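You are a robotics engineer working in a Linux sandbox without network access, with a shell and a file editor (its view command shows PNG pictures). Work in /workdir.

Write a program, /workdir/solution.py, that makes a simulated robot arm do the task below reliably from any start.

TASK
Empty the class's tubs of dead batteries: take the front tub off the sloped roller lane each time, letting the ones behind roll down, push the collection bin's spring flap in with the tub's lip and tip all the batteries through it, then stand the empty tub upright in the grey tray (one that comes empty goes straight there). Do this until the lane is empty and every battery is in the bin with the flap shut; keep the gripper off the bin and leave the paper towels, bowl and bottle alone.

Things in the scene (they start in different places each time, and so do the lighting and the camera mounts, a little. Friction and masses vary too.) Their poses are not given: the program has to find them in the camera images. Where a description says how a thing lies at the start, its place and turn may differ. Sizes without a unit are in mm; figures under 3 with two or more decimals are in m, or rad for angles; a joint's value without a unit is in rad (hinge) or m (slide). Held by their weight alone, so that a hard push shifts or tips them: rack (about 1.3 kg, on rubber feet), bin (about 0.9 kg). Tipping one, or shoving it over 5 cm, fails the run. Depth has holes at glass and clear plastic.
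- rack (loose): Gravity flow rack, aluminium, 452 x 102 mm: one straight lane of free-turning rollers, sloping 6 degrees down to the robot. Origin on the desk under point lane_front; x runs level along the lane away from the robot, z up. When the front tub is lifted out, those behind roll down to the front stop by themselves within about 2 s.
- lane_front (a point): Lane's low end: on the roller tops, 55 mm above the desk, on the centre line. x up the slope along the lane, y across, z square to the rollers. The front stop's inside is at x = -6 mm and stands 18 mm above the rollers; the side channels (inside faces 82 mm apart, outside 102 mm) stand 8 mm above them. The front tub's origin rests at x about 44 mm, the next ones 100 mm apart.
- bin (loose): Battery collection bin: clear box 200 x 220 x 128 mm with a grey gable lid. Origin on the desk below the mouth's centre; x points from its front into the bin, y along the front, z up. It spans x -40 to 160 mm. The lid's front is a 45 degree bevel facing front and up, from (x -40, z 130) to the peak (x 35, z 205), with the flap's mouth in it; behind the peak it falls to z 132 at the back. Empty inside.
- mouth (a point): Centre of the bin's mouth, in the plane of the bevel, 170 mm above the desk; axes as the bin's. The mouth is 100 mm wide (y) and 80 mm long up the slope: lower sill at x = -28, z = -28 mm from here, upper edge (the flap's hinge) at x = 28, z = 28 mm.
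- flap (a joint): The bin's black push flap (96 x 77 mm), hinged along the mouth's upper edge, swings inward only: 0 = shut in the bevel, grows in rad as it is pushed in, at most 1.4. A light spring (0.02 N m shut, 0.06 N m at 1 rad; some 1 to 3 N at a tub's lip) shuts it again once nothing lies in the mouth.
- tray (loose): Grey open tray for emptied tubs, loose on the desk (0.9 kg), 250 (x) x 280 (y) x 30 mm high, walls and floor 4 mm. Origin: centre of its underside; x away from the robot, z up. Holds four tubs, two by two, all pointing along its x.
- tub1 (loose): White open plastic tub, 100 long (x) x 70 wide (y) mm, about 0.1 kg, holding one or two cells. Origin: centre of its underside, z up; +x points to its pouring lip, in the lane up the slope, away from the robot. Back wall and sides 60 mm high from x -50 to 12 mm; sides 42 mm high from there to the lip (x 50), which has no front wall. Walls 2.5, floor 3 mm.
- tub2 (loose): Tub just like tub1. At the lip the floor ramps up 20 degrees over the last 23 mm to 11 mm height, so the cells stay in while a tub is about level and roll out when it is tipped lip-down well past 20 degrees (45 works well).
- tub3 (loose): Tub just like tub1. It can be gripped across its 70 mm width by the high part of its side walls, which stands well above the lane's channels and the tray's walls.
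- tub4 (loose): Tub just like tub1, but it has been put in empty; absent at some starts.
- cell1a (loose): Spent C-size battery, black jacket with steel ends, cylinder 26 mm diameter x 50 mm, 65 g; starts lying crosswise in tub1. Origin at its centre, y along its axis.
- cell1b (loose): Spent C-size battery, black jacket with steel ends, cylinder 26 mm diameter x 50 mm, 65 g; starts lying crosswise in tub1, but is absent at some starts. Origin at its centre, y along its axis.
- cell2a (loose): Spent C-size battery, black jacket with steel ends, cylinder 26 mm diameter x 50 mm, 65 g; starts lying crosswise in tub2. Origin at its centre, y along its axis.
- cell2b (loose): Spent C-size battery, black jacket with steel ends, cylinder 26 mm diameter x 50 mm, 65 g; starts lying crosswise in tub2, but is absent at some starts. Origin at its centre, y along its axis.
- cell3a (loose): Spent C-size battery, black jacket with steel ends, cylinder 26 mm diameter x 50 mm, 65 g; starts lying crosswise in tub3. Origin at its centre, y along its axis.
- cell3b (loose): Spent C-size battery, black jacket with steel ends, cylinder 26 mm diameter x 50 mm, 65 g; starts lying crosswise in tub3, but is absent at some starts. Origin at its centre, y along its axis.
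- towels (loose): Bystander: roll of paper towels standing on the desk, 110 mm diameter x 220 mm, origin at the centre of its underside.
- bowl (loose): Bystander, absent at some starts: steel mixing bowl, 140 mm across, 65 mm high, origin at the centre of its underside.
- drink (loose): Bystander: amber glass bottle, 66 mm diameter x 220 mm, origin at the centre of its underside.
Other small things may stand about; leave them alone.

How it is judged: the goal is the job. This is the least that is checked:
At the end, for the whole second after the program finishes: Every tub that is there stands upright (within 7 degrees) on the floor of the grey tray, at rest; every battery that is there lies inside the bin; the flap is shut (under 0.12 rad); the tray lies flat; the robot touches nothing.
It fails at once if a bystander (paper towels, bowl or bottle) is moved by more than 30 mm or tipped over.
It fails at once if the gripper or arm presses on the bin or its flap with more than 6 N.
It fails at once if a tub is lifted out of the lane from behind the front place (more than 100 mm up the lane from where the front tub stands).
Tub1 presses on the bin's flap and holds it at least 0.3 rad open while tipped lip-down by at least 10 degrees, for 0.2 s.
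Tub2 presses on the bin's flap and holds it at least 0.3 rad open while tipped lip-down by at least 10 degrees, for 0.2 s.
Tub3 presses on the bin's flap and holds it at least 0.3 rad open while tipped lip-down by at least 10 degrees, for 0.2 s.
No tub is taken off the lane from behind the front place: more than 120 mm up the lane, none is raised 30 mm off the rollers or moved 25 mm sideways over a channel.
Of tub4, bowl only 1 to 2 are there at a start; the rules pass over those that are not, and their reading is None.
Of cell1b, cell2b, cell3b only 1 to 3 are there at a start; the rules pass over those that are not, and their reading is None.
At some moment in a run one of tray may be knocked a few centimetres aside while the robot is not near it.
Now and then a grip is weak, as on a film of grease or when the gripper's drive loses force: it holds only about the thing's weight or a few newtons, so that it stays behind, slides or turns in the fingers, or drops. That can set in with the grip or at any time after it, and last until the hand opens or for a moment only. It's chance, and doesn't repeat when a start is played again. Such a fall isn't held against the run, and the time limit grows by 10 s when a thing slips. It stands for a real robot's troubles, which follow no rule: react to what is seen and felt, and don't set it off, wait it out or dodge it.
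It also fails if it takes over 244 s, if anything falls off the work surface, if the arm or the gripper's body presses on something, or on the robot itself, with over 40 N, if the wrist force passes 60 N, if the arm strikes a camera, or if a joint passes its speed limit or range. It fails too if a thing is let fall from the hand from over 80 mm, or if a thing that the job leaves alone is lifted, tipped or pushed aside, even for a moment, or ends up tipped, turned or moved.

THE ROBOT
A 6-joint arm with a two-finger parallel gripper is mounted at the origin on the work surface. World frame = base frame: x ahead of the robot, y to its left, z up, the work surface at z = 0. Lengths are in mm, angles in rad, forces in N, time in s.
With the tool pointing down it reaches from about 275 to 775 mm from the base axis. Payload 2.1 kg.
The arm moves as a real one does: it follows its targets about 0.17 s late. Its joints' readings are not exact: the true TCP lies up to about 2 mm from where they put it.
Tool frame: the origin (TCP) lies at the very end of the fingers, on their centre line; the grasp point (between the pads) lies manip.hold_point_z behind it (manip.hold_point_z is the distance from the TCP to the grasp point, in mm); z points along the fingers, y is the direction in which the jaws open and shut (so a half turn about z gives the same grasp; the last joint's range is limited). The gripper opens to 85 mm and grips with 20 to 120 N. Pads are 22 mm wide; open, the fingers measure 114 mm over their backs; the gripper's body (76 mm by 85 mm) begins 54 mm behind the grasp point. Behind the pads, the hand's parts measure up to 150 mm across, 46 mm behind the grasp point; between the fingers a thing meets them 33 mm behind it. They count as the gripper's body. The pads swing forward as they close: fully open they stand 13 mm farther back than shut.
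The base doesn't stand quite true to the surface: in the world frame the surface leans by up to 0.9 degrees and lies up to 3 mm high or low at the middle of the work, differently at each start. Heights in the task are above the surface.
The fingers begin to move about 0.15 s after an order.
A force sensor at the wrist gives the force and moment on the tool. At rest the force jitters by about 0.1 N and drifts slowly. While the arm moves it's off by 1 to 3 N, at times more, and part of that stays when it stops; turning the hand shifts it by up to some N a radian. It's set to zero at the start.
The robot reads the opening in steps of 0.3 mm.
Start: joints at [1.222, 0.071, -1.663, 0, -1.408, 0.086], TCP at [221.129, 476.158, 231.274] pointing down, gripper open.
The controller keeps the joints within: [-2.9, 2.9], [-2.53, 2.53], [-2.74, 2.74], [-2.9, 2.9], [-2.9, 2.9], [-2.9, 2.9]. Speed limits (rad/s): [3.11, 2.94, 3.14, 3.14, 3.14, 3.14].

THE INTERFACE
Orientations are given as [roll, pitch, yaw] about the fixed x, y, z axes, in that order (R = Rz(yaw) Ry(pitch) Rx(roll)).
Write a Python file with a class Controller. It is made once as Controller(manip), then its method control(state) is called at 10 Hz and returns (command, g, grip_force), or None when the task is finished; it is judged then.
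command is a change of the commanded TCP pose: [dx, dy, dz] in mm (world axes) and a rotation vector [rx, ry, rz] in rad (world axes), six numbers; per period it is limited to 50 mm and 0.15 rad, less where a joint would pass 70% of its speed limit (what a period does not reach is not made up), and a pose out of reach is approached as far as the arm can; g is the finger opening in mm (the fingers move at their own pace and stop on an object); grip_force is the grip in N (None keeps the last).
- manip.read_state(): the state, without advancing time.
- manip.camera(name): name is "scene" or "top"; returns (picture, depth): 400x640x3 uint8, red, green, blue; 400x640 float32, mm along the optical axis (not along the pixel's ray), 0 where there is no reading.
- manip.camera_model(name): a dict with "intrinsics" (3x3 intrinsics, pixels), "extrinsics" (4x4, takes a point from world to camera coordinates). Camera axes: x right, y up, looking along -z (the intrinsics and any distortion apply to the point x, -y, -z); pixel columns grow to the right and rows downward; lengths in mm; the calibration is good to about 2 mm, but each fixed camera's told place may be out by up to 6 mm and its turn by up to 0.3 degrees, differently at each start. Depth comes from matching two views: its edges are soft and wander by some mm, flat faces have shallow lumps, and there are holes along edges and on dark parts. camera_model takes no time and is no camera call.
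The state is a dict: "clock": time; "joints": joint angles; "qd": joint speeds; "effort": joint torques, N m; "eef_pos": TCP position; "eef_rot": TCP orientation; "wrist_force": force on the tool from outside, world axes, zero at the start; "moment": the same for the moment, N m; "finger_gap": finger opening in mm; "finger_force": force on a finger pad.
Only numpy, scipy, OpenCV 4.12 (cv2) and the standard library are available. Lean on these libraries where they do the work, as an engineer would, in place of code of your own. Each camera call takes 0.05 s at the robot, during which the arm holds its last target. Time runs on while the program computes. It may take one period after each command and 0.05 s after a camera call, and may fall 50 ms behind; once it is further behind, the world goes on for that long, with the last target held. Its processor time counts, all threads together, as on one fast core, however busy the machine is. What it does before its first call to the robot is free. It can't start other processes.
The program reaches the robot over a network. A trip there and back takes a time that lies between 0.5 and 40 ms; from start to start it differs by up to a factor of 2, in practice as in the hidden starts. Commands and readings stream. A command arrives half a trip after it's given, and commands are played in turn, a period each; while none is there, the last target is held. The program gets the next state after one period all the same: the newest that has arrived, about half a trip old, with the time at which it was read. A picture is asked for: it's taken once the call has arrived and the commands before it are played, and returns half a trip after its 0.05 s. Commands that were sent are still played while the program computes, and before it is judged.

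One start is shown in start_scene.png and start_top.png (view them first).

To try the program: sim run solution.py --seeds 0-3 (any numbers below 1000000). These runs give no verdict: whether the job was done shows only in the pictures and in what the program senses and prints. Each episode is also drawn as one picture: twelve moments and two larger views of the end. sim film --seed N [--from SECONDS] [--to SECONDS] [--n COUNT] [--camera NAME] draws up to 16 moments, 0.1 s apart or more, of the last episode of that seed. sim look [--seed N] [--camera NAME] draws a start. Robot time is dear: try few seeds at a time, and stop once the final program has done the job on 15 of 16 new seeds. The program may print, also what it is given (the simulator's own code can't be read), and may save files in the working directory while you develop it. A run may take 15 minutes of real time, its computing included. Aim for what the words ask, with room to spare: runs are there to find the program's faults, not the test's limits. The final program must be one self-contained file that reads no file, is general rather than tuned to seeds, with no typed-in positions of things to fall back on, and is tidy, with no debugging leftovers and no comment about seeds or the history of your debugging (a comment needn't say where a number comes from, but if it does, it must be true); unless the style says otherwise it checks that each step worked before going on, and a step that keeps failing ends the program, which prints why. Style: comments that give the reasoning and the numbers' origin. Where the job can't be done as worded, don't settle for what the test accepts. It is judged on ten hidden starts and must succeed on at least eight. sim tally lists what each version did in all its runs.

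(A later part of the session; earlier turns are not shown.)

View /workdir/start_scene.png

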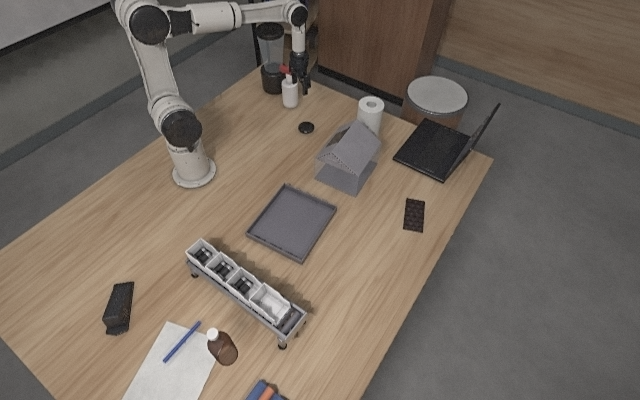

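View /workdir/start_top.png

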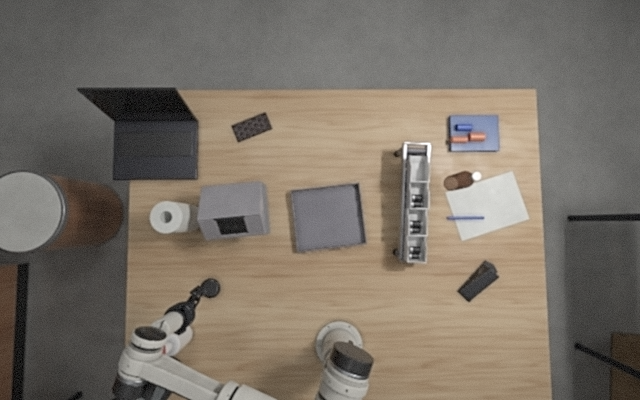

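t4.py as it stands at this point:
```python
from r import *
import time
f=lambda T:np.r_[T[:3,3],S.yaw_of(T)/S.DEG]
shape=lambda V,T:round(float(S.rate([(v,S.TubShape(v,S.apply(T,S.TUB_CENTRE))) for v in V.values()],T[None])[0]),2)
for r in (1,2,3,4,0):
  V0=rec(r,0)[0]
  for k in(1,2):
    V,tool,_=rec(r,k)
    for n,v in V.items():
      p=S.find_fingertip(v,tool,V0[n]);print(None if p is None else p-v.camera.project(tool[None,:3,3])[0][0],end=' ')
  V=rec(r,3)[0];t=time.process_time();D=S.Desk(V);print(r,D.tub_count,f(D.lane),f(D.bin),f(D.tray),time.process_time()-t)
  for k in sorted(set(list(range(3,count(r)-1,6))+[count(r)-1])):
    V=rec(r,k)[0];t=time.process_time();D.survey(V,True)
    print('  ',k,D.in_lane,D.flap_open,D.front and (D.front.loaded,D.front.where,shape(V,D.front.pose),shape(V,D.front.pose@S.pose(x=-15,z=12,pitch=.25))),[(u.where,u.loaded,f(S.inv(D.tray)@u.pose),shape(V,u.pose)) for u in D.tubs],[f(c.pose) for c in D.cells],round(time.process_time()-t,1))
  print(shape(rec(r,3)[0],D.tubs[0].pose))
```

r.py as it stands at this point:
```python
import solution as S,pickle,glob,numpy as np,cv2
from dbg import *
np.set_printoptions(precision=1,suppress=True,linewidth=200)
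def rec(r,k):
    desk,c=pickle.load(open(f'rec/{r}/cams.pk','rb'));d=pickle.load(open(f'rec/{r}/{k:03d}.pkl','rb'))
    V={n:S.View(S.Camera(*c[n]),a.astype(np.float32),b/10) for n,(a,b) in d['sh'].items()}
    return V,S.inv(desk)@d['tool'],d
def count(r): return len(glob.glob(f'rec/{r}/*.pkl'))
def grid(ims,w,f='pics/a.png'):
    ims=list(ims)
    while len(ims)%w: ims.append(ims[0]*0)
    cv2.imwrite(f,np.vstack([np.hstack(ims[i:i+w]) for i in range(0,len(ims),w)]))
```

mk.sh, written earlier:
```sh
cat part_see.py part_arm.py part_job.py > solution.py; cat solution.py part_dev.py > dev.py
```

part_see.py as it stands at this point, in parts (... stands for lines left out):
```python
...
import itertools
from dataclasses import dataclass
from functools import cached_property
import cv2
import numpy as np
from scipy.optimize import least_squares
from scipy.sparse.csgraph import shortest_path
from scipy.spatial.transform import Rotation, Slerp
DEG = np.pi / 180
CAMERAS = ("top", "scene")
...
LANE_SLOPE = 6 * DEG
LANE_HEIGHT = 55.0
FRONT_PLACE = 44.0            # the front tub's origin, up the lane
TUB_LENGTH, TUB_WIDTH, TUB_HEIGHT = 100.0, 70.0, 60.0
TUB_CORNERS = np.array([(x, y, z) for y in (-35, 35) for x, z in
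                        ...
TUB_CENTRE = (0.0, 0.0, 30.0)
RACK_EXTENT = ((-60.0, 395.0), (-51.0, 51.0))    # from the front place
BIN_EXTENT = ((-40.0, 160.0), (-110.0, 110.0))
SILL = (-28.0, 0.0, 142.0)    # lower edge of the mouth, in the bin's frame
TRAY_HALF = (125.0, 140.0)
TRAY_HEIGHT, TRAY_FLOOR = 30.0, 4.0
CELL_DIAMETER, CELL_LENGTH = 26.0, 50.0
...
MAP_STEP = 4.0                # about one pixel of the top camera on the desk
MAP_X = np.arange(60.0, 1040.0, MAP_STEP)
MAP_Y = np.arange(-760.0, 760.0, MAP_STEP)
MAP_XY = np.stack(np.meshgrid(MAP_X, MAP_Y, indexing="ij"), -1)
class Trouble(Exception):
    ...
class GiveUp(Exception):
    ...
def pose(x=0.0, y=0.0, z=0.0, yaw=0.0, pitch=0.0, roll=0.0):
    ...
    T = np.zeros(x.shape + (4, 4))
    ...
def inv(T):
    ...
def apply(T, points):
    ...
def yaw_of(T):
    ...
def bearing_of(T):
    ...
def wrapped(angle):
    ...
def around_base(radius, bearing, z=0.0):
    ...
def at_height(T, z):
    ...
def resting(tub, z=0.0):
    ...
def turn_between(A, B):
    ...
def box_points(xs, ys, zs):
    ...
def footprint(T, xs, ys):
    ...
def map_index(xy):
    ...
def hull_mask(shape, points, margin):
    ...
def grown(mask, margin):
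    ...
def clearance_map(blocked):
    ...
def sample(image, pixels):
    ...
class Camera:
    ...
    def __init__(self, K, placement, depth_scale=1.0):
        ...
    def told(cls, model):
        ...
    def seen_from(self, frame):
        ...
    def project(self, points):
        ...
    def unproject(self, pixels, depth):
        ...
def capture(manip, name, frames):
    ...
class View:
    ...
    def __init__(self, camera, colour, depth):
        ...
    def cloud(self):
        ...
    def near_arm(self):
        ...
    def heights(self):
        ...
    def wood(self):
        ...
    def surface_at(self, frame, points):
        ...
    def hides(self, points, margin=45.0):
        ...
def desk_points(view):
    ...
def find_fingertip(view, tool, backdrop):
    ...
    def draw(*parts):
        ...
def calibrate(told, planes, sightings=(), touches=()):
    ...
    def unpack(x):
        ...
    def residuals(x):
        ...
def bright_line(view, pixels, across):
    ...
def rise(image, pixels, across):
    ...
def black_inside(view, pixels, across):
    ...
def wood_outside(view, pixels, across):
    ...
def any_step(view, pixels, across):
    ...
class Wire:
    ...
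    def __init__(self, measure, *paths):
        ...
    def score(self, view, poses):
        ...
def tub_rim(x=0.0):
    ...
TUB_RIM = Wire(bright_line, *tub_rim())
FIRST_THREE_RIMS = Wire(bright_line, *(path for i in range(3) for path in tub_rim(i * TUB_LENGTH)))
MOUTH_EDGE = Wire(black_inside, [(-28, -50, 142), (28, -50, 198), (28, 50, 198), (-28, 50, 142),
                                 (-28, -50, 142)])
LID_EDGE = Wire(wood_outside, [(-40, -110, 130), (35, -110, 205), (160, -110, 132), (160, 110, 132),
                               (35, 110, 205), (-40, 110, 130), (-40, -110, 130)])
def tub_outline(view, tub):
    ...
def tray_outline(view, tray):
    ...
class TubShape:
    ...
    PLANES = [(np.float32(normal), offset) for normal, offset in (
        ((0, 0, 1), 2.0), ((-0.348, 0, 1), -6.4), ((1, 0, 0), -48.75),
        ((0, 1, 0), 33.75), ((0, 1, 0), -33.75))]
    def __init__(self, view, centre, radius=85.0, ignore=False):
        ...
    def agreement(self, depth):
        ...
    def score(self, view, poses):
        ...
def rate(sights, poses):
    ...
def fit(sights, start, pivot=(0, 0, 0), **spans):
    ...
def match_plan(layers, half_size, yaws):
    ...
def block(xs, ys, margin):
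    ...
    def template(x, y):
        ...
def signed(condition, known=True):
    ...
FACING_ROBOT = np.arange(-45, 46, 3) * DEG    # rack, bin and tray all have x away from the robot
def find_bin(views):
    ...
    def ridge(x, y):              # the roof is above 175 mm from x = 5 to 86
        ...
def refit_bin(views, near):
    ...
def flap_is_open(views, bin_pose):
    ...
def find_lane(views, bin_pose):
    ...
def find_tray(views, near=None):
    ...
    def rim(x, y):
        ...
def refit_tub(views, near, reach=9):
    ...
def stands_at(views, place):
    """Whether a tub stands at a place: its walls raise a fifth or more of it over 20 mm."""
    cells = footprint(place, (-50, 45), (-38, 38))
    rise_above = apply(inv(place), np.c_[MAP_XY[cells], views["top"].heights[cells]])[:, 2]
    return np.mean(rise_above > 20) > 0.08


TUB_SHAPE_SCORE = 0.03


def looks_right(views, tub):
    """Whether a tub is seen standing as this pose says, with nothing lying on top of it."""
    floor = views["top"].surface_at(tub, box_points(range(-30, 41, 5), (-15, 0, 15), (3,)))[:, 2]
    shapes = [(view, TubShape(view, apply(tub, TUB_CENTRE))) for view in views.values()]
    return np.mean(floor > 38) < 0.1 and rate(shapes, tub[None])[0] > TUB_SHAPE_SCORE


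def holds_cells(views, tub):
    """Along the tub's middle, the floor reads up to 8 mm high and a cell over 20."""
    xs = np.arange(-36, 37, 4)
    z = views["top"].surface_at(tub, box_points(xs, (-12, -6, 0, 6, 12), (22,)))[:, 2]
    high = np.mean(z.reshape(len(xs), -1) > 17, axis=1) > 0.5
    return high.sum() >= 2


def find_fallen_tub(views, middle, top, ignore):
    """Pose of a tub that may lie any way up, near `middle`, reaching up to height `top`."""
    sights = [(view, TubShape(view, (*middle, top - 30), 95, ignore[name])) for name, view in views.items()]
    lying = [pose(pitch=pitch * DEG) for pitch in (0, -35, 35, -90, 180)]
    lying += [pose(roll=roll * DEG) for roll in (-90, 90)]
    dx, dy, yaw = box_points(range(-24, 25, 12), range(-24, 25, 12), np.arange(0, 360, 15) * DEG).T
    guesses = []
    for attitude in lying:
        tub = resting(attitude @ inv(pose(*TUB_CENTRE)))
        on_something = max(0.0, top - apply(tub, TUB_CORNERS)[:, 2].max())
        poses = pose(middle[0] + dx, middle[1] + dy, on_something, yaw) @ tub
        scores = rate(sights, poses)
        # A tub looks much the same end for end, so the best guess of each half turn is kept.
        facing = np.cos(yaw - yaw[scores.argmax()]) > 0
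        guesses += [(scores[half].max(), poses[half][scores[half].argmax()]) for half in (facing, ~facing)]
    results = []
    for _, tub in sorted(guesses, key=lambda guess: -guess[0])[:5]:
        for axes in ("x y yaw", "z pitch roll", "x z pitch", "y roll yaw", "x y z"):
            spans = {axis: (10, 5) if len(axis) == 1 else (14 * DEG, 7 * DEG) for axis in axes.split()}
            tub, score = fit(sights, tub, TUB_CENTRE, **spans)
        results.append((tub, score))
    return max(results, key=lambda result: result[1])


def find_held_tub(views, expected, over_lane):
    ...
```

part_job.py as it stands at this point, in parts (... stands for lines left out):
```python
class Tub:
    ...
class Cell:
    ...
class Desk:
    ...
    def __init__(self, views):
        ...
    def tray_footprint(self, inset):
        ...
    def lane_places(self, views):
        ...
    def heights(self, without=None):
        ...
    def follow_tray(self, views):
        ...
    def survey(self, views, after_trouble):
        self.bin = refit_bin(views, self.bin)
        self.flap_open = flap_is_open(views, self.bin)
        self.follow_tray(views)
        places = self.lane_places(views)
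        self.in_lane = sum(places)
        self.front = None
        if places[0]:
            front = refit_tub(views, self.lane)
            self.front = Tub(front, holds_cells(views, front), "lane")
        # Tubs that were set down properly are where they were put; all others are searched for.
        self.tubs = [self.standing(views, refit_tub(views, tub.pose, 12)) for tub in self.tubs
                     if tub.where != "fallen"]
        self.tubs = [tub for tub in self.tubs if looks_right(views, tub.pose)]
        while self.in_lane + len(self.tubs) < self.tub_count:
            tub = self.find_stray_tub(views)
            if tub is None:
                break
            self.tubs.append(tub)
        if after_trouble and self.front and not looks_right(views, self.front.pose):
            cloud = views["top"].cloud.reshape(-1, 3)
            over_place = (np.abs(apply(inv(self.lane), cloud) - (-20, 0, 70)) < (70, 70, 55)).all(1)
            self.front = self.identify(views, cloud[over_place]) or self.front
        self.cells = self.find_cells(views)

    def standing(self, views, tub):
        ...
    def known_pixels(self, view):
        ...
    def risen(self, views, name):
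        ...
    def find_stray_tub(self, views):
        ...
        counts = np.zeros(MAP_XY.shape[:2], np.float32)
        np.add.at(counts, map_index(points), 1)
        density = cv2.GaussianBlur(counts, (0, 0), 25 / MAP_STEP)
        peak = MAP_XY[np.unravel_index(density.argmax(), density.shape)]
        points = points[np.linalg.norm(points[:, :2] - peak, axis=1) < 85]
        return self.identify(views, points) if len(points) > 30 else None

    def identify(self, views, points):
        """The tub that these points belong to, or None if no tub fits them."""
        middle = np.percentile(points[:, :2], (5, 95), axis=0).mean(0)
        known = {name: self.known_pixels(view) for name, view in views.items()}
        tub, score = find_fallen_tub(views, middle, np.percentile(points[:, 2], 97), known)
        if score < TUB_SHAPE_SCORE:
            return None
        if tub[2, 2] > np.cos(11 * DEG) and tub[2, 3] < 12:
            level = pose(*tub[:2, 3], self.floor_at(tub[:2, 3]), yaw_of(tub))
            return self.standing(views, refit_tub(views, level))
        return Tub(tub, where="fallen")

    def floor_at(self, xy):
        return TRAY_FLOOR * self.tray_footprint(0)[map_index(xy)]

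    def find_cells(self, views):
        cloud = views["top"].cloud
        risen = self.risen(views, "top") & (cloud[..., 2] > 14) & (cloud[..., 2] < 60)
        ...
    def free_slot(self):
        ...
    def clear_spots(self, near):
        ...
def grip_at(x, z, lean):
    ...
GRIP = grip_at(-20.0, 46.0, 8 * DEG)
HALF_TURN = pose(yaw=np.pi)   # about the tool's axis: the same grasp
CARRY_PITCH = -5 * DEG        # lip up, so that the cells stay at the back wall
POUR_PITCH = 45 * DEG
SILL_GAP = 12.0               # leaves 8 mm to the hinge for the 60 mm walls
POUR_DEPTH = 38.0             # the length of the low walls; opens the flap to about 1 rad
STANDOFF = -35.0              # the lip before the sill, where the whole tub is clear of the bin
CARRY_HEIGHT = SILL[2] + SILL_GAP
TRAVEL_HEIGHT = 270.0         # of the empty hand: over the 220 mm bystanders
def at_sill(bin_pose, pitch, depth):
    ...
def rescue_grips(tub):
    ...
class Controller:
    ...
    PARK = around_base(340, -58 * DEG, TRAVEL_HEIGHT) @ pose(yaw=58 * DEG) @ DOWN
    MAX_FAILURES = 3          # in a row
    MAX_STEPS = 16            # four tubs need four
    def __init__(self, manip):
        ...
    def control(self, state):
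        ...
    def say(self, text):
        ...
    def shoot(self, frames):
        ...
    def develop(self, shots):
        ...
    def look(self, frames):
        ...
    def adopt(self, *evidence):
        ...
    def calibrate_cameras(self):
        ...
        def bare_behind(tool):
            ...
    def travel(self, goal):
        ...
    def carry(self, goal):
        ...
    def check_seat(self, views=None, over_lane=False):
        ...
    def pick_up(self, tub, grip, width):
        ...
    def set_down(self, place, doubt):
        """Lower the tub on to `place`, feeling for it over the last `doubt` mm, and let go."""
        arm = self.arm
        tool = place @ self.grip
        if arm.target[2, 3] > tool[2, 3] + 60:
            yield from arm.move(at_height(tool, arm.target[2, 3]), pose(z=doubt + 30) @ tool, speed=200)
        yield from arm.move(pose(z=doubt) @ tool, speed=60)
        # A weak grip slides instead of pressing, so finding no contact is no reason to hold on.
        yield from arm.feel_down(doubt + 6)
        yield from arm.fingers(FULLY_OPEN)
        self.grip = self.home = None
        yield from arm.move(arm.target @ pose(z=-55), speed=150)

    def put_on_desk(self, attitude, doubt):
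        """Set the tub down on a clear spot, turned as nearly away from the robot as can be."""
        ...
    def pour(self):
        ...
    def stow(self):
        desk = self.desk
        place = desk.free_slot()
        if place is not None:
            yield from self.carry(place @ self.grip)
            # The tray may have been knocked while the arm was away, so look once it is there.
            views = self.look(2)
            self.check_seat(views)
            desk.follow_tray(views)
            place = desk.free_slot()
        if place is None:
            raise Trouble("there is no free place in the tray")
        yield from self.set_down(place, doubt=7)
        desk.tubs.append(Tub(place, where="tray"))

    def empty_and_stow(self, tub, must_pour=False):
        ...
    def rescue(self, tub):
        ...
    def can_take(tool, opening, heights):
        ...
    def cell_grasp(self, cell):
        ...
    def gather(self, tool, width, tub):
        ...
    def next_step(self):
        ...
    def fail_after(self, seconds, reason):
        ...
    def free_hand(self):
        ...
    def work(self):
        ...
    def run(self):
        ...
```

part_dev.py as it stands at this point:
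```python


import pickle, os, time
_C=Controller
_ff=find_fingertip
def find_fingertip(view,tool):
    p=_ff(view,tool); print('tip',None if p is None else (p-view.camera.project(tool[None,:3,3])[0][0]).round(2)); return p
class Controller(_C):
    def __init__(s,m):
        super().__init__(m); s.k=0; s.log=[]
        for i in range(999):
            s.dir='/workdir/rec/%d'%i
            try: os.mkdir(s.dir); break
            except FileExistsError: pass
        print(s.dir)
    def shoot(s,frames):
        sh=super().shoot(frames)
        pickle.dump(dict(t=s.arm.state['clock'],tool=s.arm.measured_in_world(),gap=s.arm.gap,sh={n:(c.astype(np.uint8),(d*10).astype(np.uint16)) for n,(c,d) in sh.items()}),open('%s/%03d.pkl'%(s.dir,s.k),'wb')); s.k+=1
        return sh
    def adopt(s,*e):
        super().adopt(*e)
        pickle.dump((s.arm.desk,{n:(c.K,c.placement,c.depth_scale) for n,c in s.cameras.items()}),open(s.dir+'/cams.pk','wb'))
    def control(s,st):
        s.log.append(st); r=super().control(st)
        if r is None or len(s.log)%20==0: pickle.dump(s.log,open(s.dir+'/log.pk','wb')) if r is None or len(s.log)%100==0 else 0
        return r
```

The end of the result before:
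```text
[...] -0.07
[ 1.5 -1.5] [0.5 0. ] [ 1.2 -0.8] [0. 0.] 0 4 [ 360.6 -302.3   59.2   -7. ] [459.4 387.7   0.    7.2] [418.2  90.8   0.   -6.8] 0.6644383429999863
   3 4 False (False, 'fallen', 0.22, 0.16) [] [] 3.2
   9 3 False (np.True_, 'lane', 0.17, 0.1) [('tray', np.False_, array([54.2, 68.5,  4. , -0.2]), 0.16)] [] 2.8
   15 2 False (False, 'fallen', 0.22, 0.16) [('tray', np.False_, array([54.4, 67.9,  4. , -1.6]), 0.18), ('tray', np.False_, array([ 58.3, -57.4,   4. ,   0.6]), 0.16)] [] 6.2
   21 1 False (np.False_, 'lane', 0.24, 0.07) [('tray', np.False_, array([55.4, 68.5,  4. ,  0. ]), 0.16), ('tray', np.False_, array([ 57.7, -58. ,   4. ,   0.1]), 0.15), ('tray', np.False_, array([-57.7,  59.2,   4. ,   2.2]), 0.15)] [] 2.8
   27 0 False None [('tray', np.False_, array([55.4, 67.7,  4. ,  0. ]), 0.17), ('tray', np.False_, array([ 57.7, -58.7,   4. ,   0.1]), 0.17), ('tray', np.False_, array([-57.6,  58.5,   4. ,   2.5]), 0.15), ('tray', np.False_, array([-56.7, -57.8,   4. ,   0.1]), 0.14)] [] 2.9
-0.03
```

```bash
cd /workdir; python3 - <<'E'
s=open('part_see.py').read()
s=s.replace("TUB_SHAPE_SCORE = 0.03","TUB_SHAPE_SCORE = 0.07        # a standing tub scores 0.14 or more, an empty place below 0")
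s=s.replace("box_points(range(-30, 41, 5), (-15, 0, 15), (3,)))[:, 2]","box_points(range(-30, 36, 5), (-8, 0, 8), (35,)))[:, 2]").replace("np.mean(floor > 38) < 0.1","np.mean(floor > 42) < 0.15")
s=s.replace('''def find_fallen_tub(views, middle, top, ignore):
    """Pose of a tub that may lie any way up, near `middle`, reaching up to height `top`."""
    sights = [(view, TubShape(view, (*middle, top - 30), 95, ignore[name])) for name, view in views.items()]
''','''def find_fallen_tub(sights, middle, top):
    """Pose and score of a tub that may lie any way up near `middle`, reaching up to `top`."""
''')
s=s.replace("rise_above","above")
open('part_see.py','w').write(s)
s=open('part_job.py').read()
a=s.index("    def identify(");b=s.index("    def floor_at")
s=s[:a]+'''    def identify(self, views, points, likely=None):
        """The tub that these points belong to, or None if no tub fits them."""
        middle, top = np.percentile(points[:, :2], (5, 95), axis=0).mean(0), np.percentile(points[:, 2], 97)
        sights = [(view, TubShape(view, (*middle, top - 30), 95, self.known_pixels(view)))
                  for view in views.values()]
        tub, score = find_fallen_tub(sights, middle, top)
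        if score < TUB_SHAPE_SCORE:
            return None
        if likely is None:
            level = pose(*apply(tub, TUB_CENTRE)[:2], self.floor_at(tub[:2, 3]), yaw_of(tub))
            likely = self.standing(views, refit_tub(views, level, 15))
        # The free fit tilts a standing tub by up to 15 degrees, so standing wins near ties.
        return likely if rate(sights, likely.pose[None])[0] > 0.8 * score else Tub(tub, where="fallen")

'''+s[b:]
s=s.replace("self.identify(views, cloud[over_place]) or self.front","self.identify(views, cloud[over_place], self.front) or self.front")
s=s.replace('''        """Lower the tub on to `place`, feeling for it over the last `doubt` mm, and let go."""''','''        """Lower the tub on to `place`, feeling for it over the last `doubt` mm, and let go.

        Returns whether it came to rest at the expected height.
        """''')
s=s.replace("        yield from arm.feel_down(doubt + 6)\n","        contact = yield from arm.feel_down(doubt + 6)\n")
s=s.replace('''        yield from arm.move(arm.target @ pose(z=-55), speed=150)

    def put_on''','''        yield from arm.move(arm.target @ pose(z=-55), speed=150)
        return contact is not None and abs(contact[2, 3] - tool[2, 3]) < 4

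    def put_on''')
s=s.replace('''        yield from self.set_down(place, doubt=7)
        desk.tubs.append(Tub(place, where="tray"))''','''        if (yield from self.set_down(place, doubt=7)):      # if not, the survey will search for it
            desk.tubs.append(Tub(place, where="tray"))''')
open('part_job.py','w').write(s)
s=open('part_dev.py').read()
s=s.replace("def find_fingertip(view,tool):\n    p=_ff(view,tool); print('tip',None if p is None else (p-view.camera.project(tool[None,:3,3])[0][0]).round(2)); return p","""def find_fingertip(view,tool,b):
    p=_ff(view,tool,b)
    if p is None: print('tip None')
    return p
f4=lambda T:np.r_[T[:3,3],yaw_of(T)/DEG,np.degrees(np.arccos(min(1,T[2,2])))].round().astype(int).tolist()
_D=Desk
class Desk(_D):
    def survey(s,views,after_trouble):
        super().survey(views,after_trouble)
        print('   survey',s.in_lane,s.front and s.front.where,'tray',f4(s.tray)[:4],[(t.where,int(t.loaded),f4(inv(s.tray)@t.pose if t.where=='tray' else t.pose)) for t in s.tubs],[f4(c.pose) for c in s.cells],'FLAP' if s.flap_open else '')
_fit=fit;_fh=find_held_tub;_rate=rate;RAT=[]
def find_held_tub(views,expected,over_lane):
    global fit
    def fit(sights,*a,**k):
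        r=_fit(sights,*a,**k);RAT.append(round(float(rate(sights,expected[None])[0]/r[1]),2));return r
    t=_fh(views,expected,over_lane);fit=_fit
    if t is not None: print('   held',RAT[-1],f4(inv(expected)@t))
    return t""")
s=s.replace("        if r is None or len(s.log)%20==0:","        if r is None: print('ratios',RAT,'q3min',round(min(l['joints'][2] for l in s.log),2))\n        if r is None or len(s.log)%20==0:")
s=s.replace("        s.log.append(st);","        s.log.append(st);")
open('part_dev.py','w').write(s)
E
sh mk.sh; python3 t4.py | grep -c fallen; time sim run dev.py --seeds 5-6
```

```text
0
seed 5: ran (124.97 s, 3.62 s of it while the program computed)
  peaks (forces smoothed over 0.04 s; joint_speed as a share of its limit): {'wrist_N': 17.75, 'joint_speed': 0.7}
  printed:
    /workdir/dev.py:134: RuntimeWarning: overflow encountered in multiply
      return MAP_STEP * cv2.distanceTransform((~blocked).astype(np.uint8), cv2.DIST_L2, 5)
    /workdir/rec/6
       survey 4 lane tray [393, 399, 0, -4] [] [] 
      18.7 s  taking a loaded tub from the lane
       survey 3 lane tray [458, 383, 0, -4] [('tray', 0, [58, 58, 4, 0, 0])] [] 
      47.9 s  taking a loaded tub from the lane
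       survey 2 lane tray [458, 383, 0, -4] [('tray', 0, [59, 58, 4, 0, 0]), ('tray', 0, [61, -57, 4, 2, 0])] [] 
      75.9 s  taking a loaded tub from the lane
       survey 1 lane tray [457, 383, 0, -3] [('tray', 0, [60, 58, 4, 0, 0]), ('tray', 0, [61, -57, 4, 2, 0]), ('tray', 0, [-61, 58, 4, 1, 0])] [] 
     104.0 s  taking an empty tub from the lane
       survey 0 None tray [456, 383, 0, -4] [('tray', 0, [60, 57, 4, 0, 0]), ('tray', 0, [63, -58, 4, 3, 0]), ('tray', 0, [-61, 58, 4, 2, 0]), ('tray', 0, [-62, -58, 4, -1, 0])] [] 
     122.9 s  done: 4 empty tubs in the tray, lane empty, flap shut
    ratios [0.93, 0.89, 0.82, 0.86, 0.9, 0.84, 0.89, 0.89, 0.91, 0.86, 0.95, 0.85, 0.95, 0.85] q3min -2.53
seed 6: ran (125.48 s, 5.17 s of it while the program computed)
  peaks (forces smoothed over 0.04 s; joint_speed as a share of its limit): {'wrist_N': 20.27, 'joint_speed': 0.7}
  printed:
    /workdir/dev.py:134: RuntimeWarning: overflow encountered in multiply
      return MAP_STEP * cv2.distanceTransform((~blocked).astype(np.uint8), cv2.DIST_L2, 5)
    /workdir/rec/5
       survey 4 lane tray [482, 400, 0, 5] [] [] 
      18.3 s  taking a loaded tub from the lane
       survey 3 lane tray [482, 401, 0, 5] [('tray', 0, [59, 58, 4, 0, 0])] [] 
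      47.7 s  taking a loaded tub from the lane
       survey 2 lane tray [482, 401, 0, 5] [('tray', 0, [59, 59, 4, 0, 0]), ('tray', 0, [63, -57, 4, 2, 0])] [] 
      75.2 s  taking a loaded tub from the lane
       survey 1 lane tray [481, 401, 0, 5] [('tray', 0, [60, 58, 4, -1, 0]), ('tray', 0, [64, -57, 4, 2, 0]), ('tray', 0, [-63, 57, 4, 0, 0])] [] 
     104.4 s  taking an empty tub from the lane
       survey 0 None tray [481, 401, 0, 5] [('tray', 0, [61, 58, 4, -1, 0]), ('tray', 0, [64, -57, 4, 2, 0]), ('tray', 0, [-63, 57, 4, 0, 0]), ('tray', 0, [-62, -58, 4, -1, 0])] [] 
     123.3 s  done: 4 empty tubs in the tray, lane empty, flap shut
    ratios [0.95, 0.92, 0.95, 0.67, 0.93, 0.84, 0.87, 0.87, 0.97, 0.91, 0.93, 0.89, 0.95, 0.95] q3min -2.5
seed 5 drawn, picture: /workdir/pics/film_21_5.png
seed 6 drawn, picture: /workdir/pics/film_21_6.png
2 run

real	3m40.636s
user	0m0.027s
sys	0m0.000s
```

View /workdir/pics/film_21_5.png

```bash
cd /workdir; cat > t5.py <<'E'
from r import *
import sys
for r in sys.argv[1:]:
  log=pickle.load(open(f'rec/{r}/log.pk','rb'))
  qd=np.array([abs(l['qd'])/[3.11,2.94,3.14,3.14,3.14,3.14] for l in log]);t=np.array([l['clock'] for l in log])
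  print([(round(t[i],1),int(qd[i].argmax()),round(qd[i].max(),2)) for i in np.where(qd.max(1)>.6)[0]])
  F=np.array([np.linalg.norm(l['wrist_force']) for l in log]);print([(round(t[i],1),round(F[i])) for i in np.where(F>6)[0]])
ims=[]
for r,k in((5,7),(5,12),(6,7),(6,12)):
    V,tool,d=rec(r,k);tub=tool@S.inv(S.GRIP)
    ims+=[overlay(S,v,[(S.tub_outline(v,tub),tub)],S.apply(tub,[0,0,-40]),60,4) for v in V.values()]
grid(ims,4)
E
python3 t5.py 5 6 | sed 's/np.float64//g'
```

View /workdir/pics/a.png

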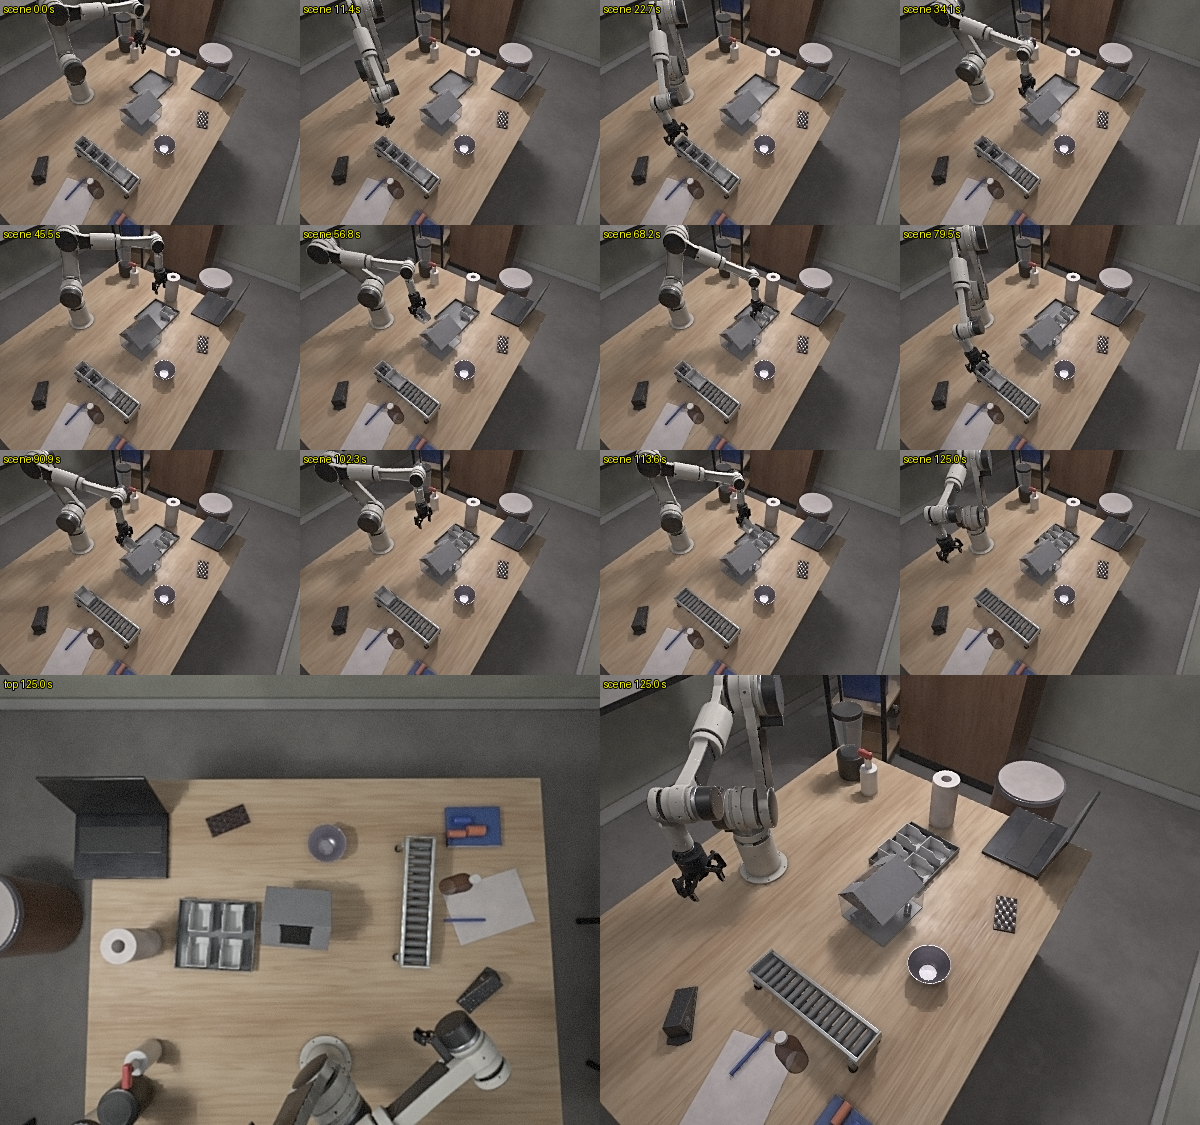

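```text
[((6.3), 0, (0.65)), ((6.4), 0, (0.69)), ((6.5), 0, (0.7)), ((6.6), 0, (0.7)), ((6.7), 0, (0.66))]
[((16.0), 13), ((16.1), 21), ((16.2), 20), ((23.4), 14), ((23.5), 14), ((23.6), 14), ((23.8), 6), ((52.1), 14), ((52.2), 14), ((52.3), 14), ((52.5), 7), ((70.4), 8), ((70.5), 8), ((80.8), 13), ((80.9), 14), ((81.0), 13), ((81.2), 7), ((108.8), 13), ((108.9), 13), ((109.0), 13), ((118.6), 9), ((118.7), 9)]
[((6.1), 0, (0.66)), ((6.2), 0, (0.69)), ((6.3), 0, (0.7)), ((6.4), 0, (0.7)), ((6.5), 0, (0.69)), ((6.6), 0, (0.62))]
[((16.6), 19), ((16.7), 17), ((23.8), 14), ((23.8), 13), ((24.0), 14), ((24.2), 8), ((52.2), 12), ((52.3), 12), ((52.4), 13), ((52.6), 7), ((80.2), 13), ((80.3), 13), ((80.4), 13), ((80.6), 7), ((99.1), 8), ((99.2), 7), ((108.4), 12), ((108.4), 12), ((108.6), 12), ((108.8), 6), ((118.2), 8), ((118.3), 8)]
```

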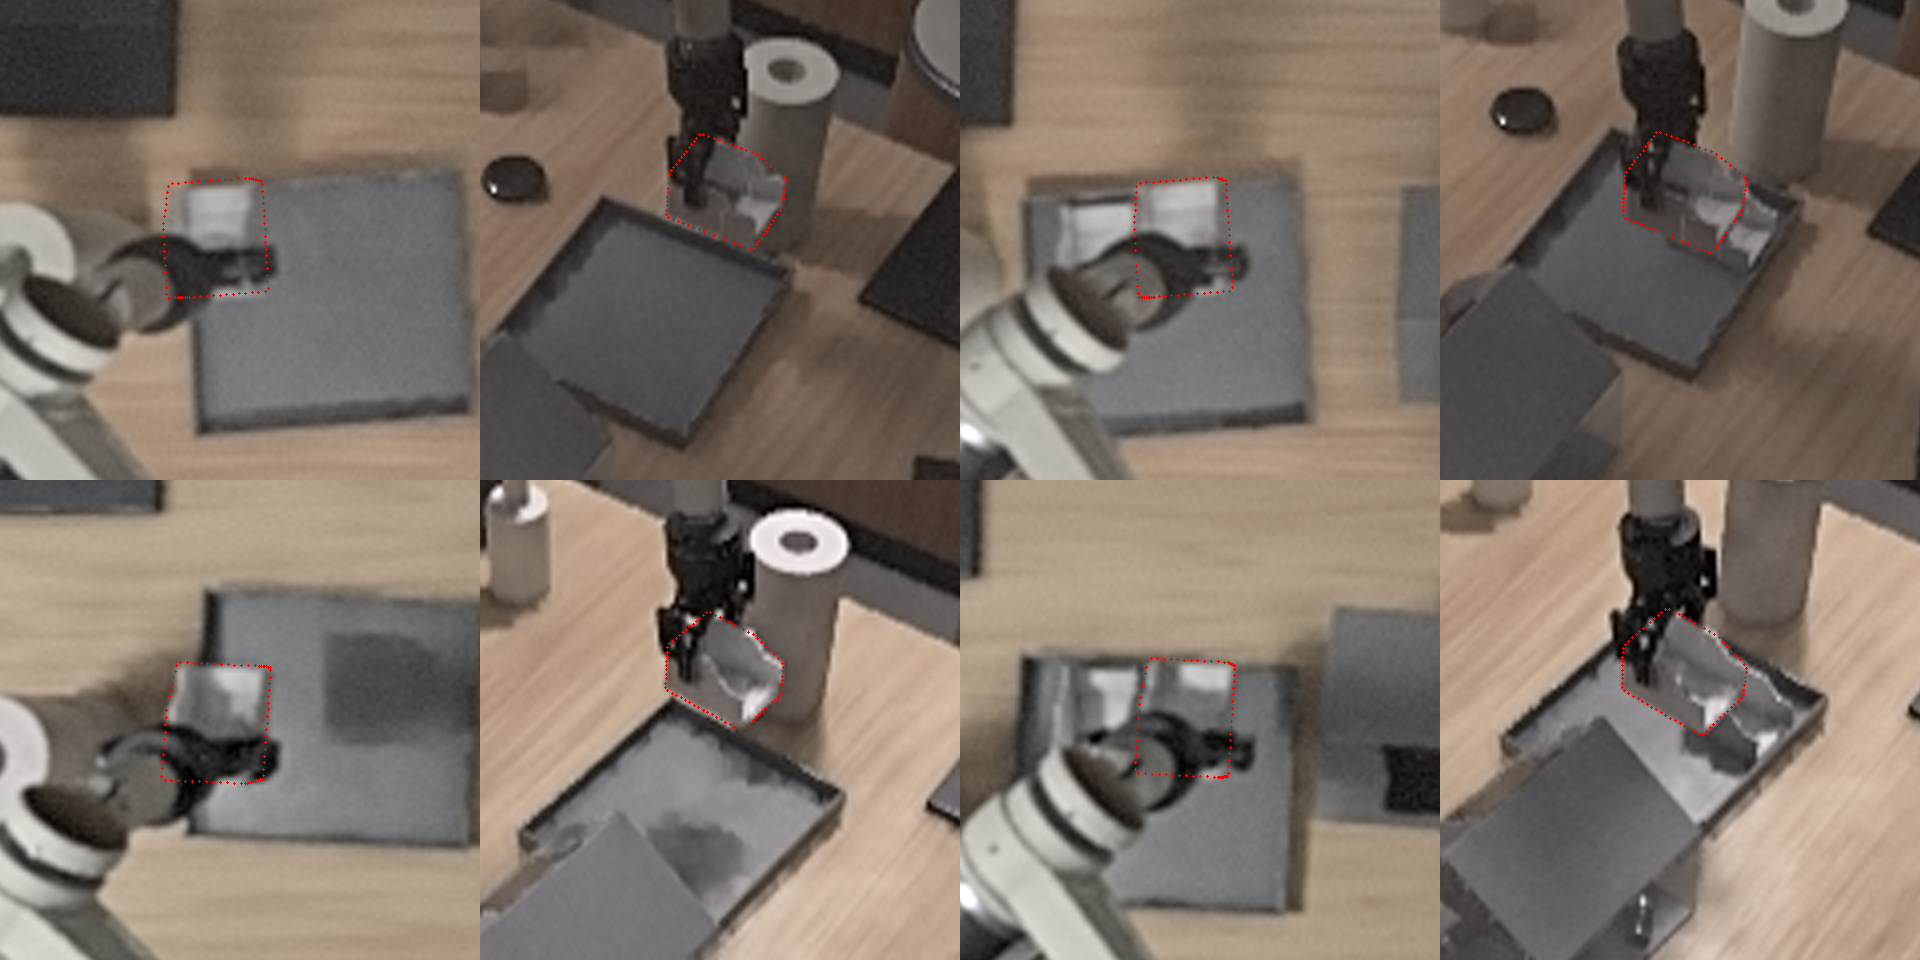

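```bash
cd /workdir; cat > t6.py <<'E'
from r import *
rng=np.random.default_rng(0)
def test(V,e,lane):
    sights=[(v,S.TubShape(v,S.apply(e,S.TUB_CENTRE))) for v in V.values()]+[(v,S.tub_outline(v,e)) for v in V.values()]
    n,s0=S.fit(sights,e,x=(3,3),y=(3,3),z=(3,3))
    e2=e@S.pose(y=(S.inv(e)@n)[1,3])
    t,s=S.fit(sights,e2@S.pose(z=-12),(-20,0,56),z=(14,4),pitch=(.73,.105),**({} if lane else dict(x=(8,4))))
    return s0/s,np.linalg.norm(S.apply(t,S.TUB_CORNERS)-S.apply(e,S.TUB_CORNERS),axis=1).max()
out={}
for r in range(1,7):
  G=S.GRIP if r>4 else S.grip_at(-22,46,8*S.DEG)
  for k in range(4,count(r)):
    V,tool,d=rec(r,k)
    if not 65<d['gap']<75 or tool[2,2]>-.9: continue
    tub=tool@S.inv(G);lane=tub[2,3]<120;P=S.pose(-20,0,44)
    for name,dz,p in(('none',0,0),('z8',8,0),('z15',15,0),('p12',0,12),('p20',0,20),('p-20',0,-20),('z10p-15',10,-15)):
        out.setdefault(name,[]).append(test(V,tub@P@S.pose(z=dz,pitch=p*S.DEG)@S.inv(P),lane))
for n,a in out.items():
    a=np.array(a);print(n,len(a),np.percentile(a[:,0]*100,[0,5,50,95]),np.percentile(a[:,1],[0,50,100]),[round(((a[:,0]<t)&(a[:,1]>8)).mean(),2) for t in(.8,.85,.9)])
E
python3 t6.py
```

```text
none 88 [ 90.2  94.2  99.  102.9] [ 1.7  7.  19. ] [np.float64(0.0), np.float64(0.0), np.float64(0.0)]
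z8 88 [74.9 82.1 92.1 98.3] [ 4.3 13.2 36.8] [np.float64(0.03), np.float64(0.1), np.float64(0.3)]
z15 88 [56.7 60.7 75.3 87.5] [ 9.1 19.1 36.4] [np.float64(0.67), np.float64(0.89), np.float64(0.98)]
p12 88 [ 81.9  84.6  94.9 100.6] [ 3.7 14.9 34.6] [np.float64(0.0), np.float64(0.07), np.float64(0.16)]
p20 88 [72.7 79.1 84.4 92.6] [12.  26.3 41.3] [np.float64(0.14), np.float64(0.52), np.float64(0.84)]
p-20 88 [50.4 58.  70.4 86.3] [10.7 29.9 41.5] [np.float64(0.74), np.float64(0.89), np.float64(0.99)]
z10p-15 88 [35.6 45.9 63.1 74.2] [16.3 32.3 52.4] [np.float64(0.99), np.float64(1.0), np.float64(1.0)]
```

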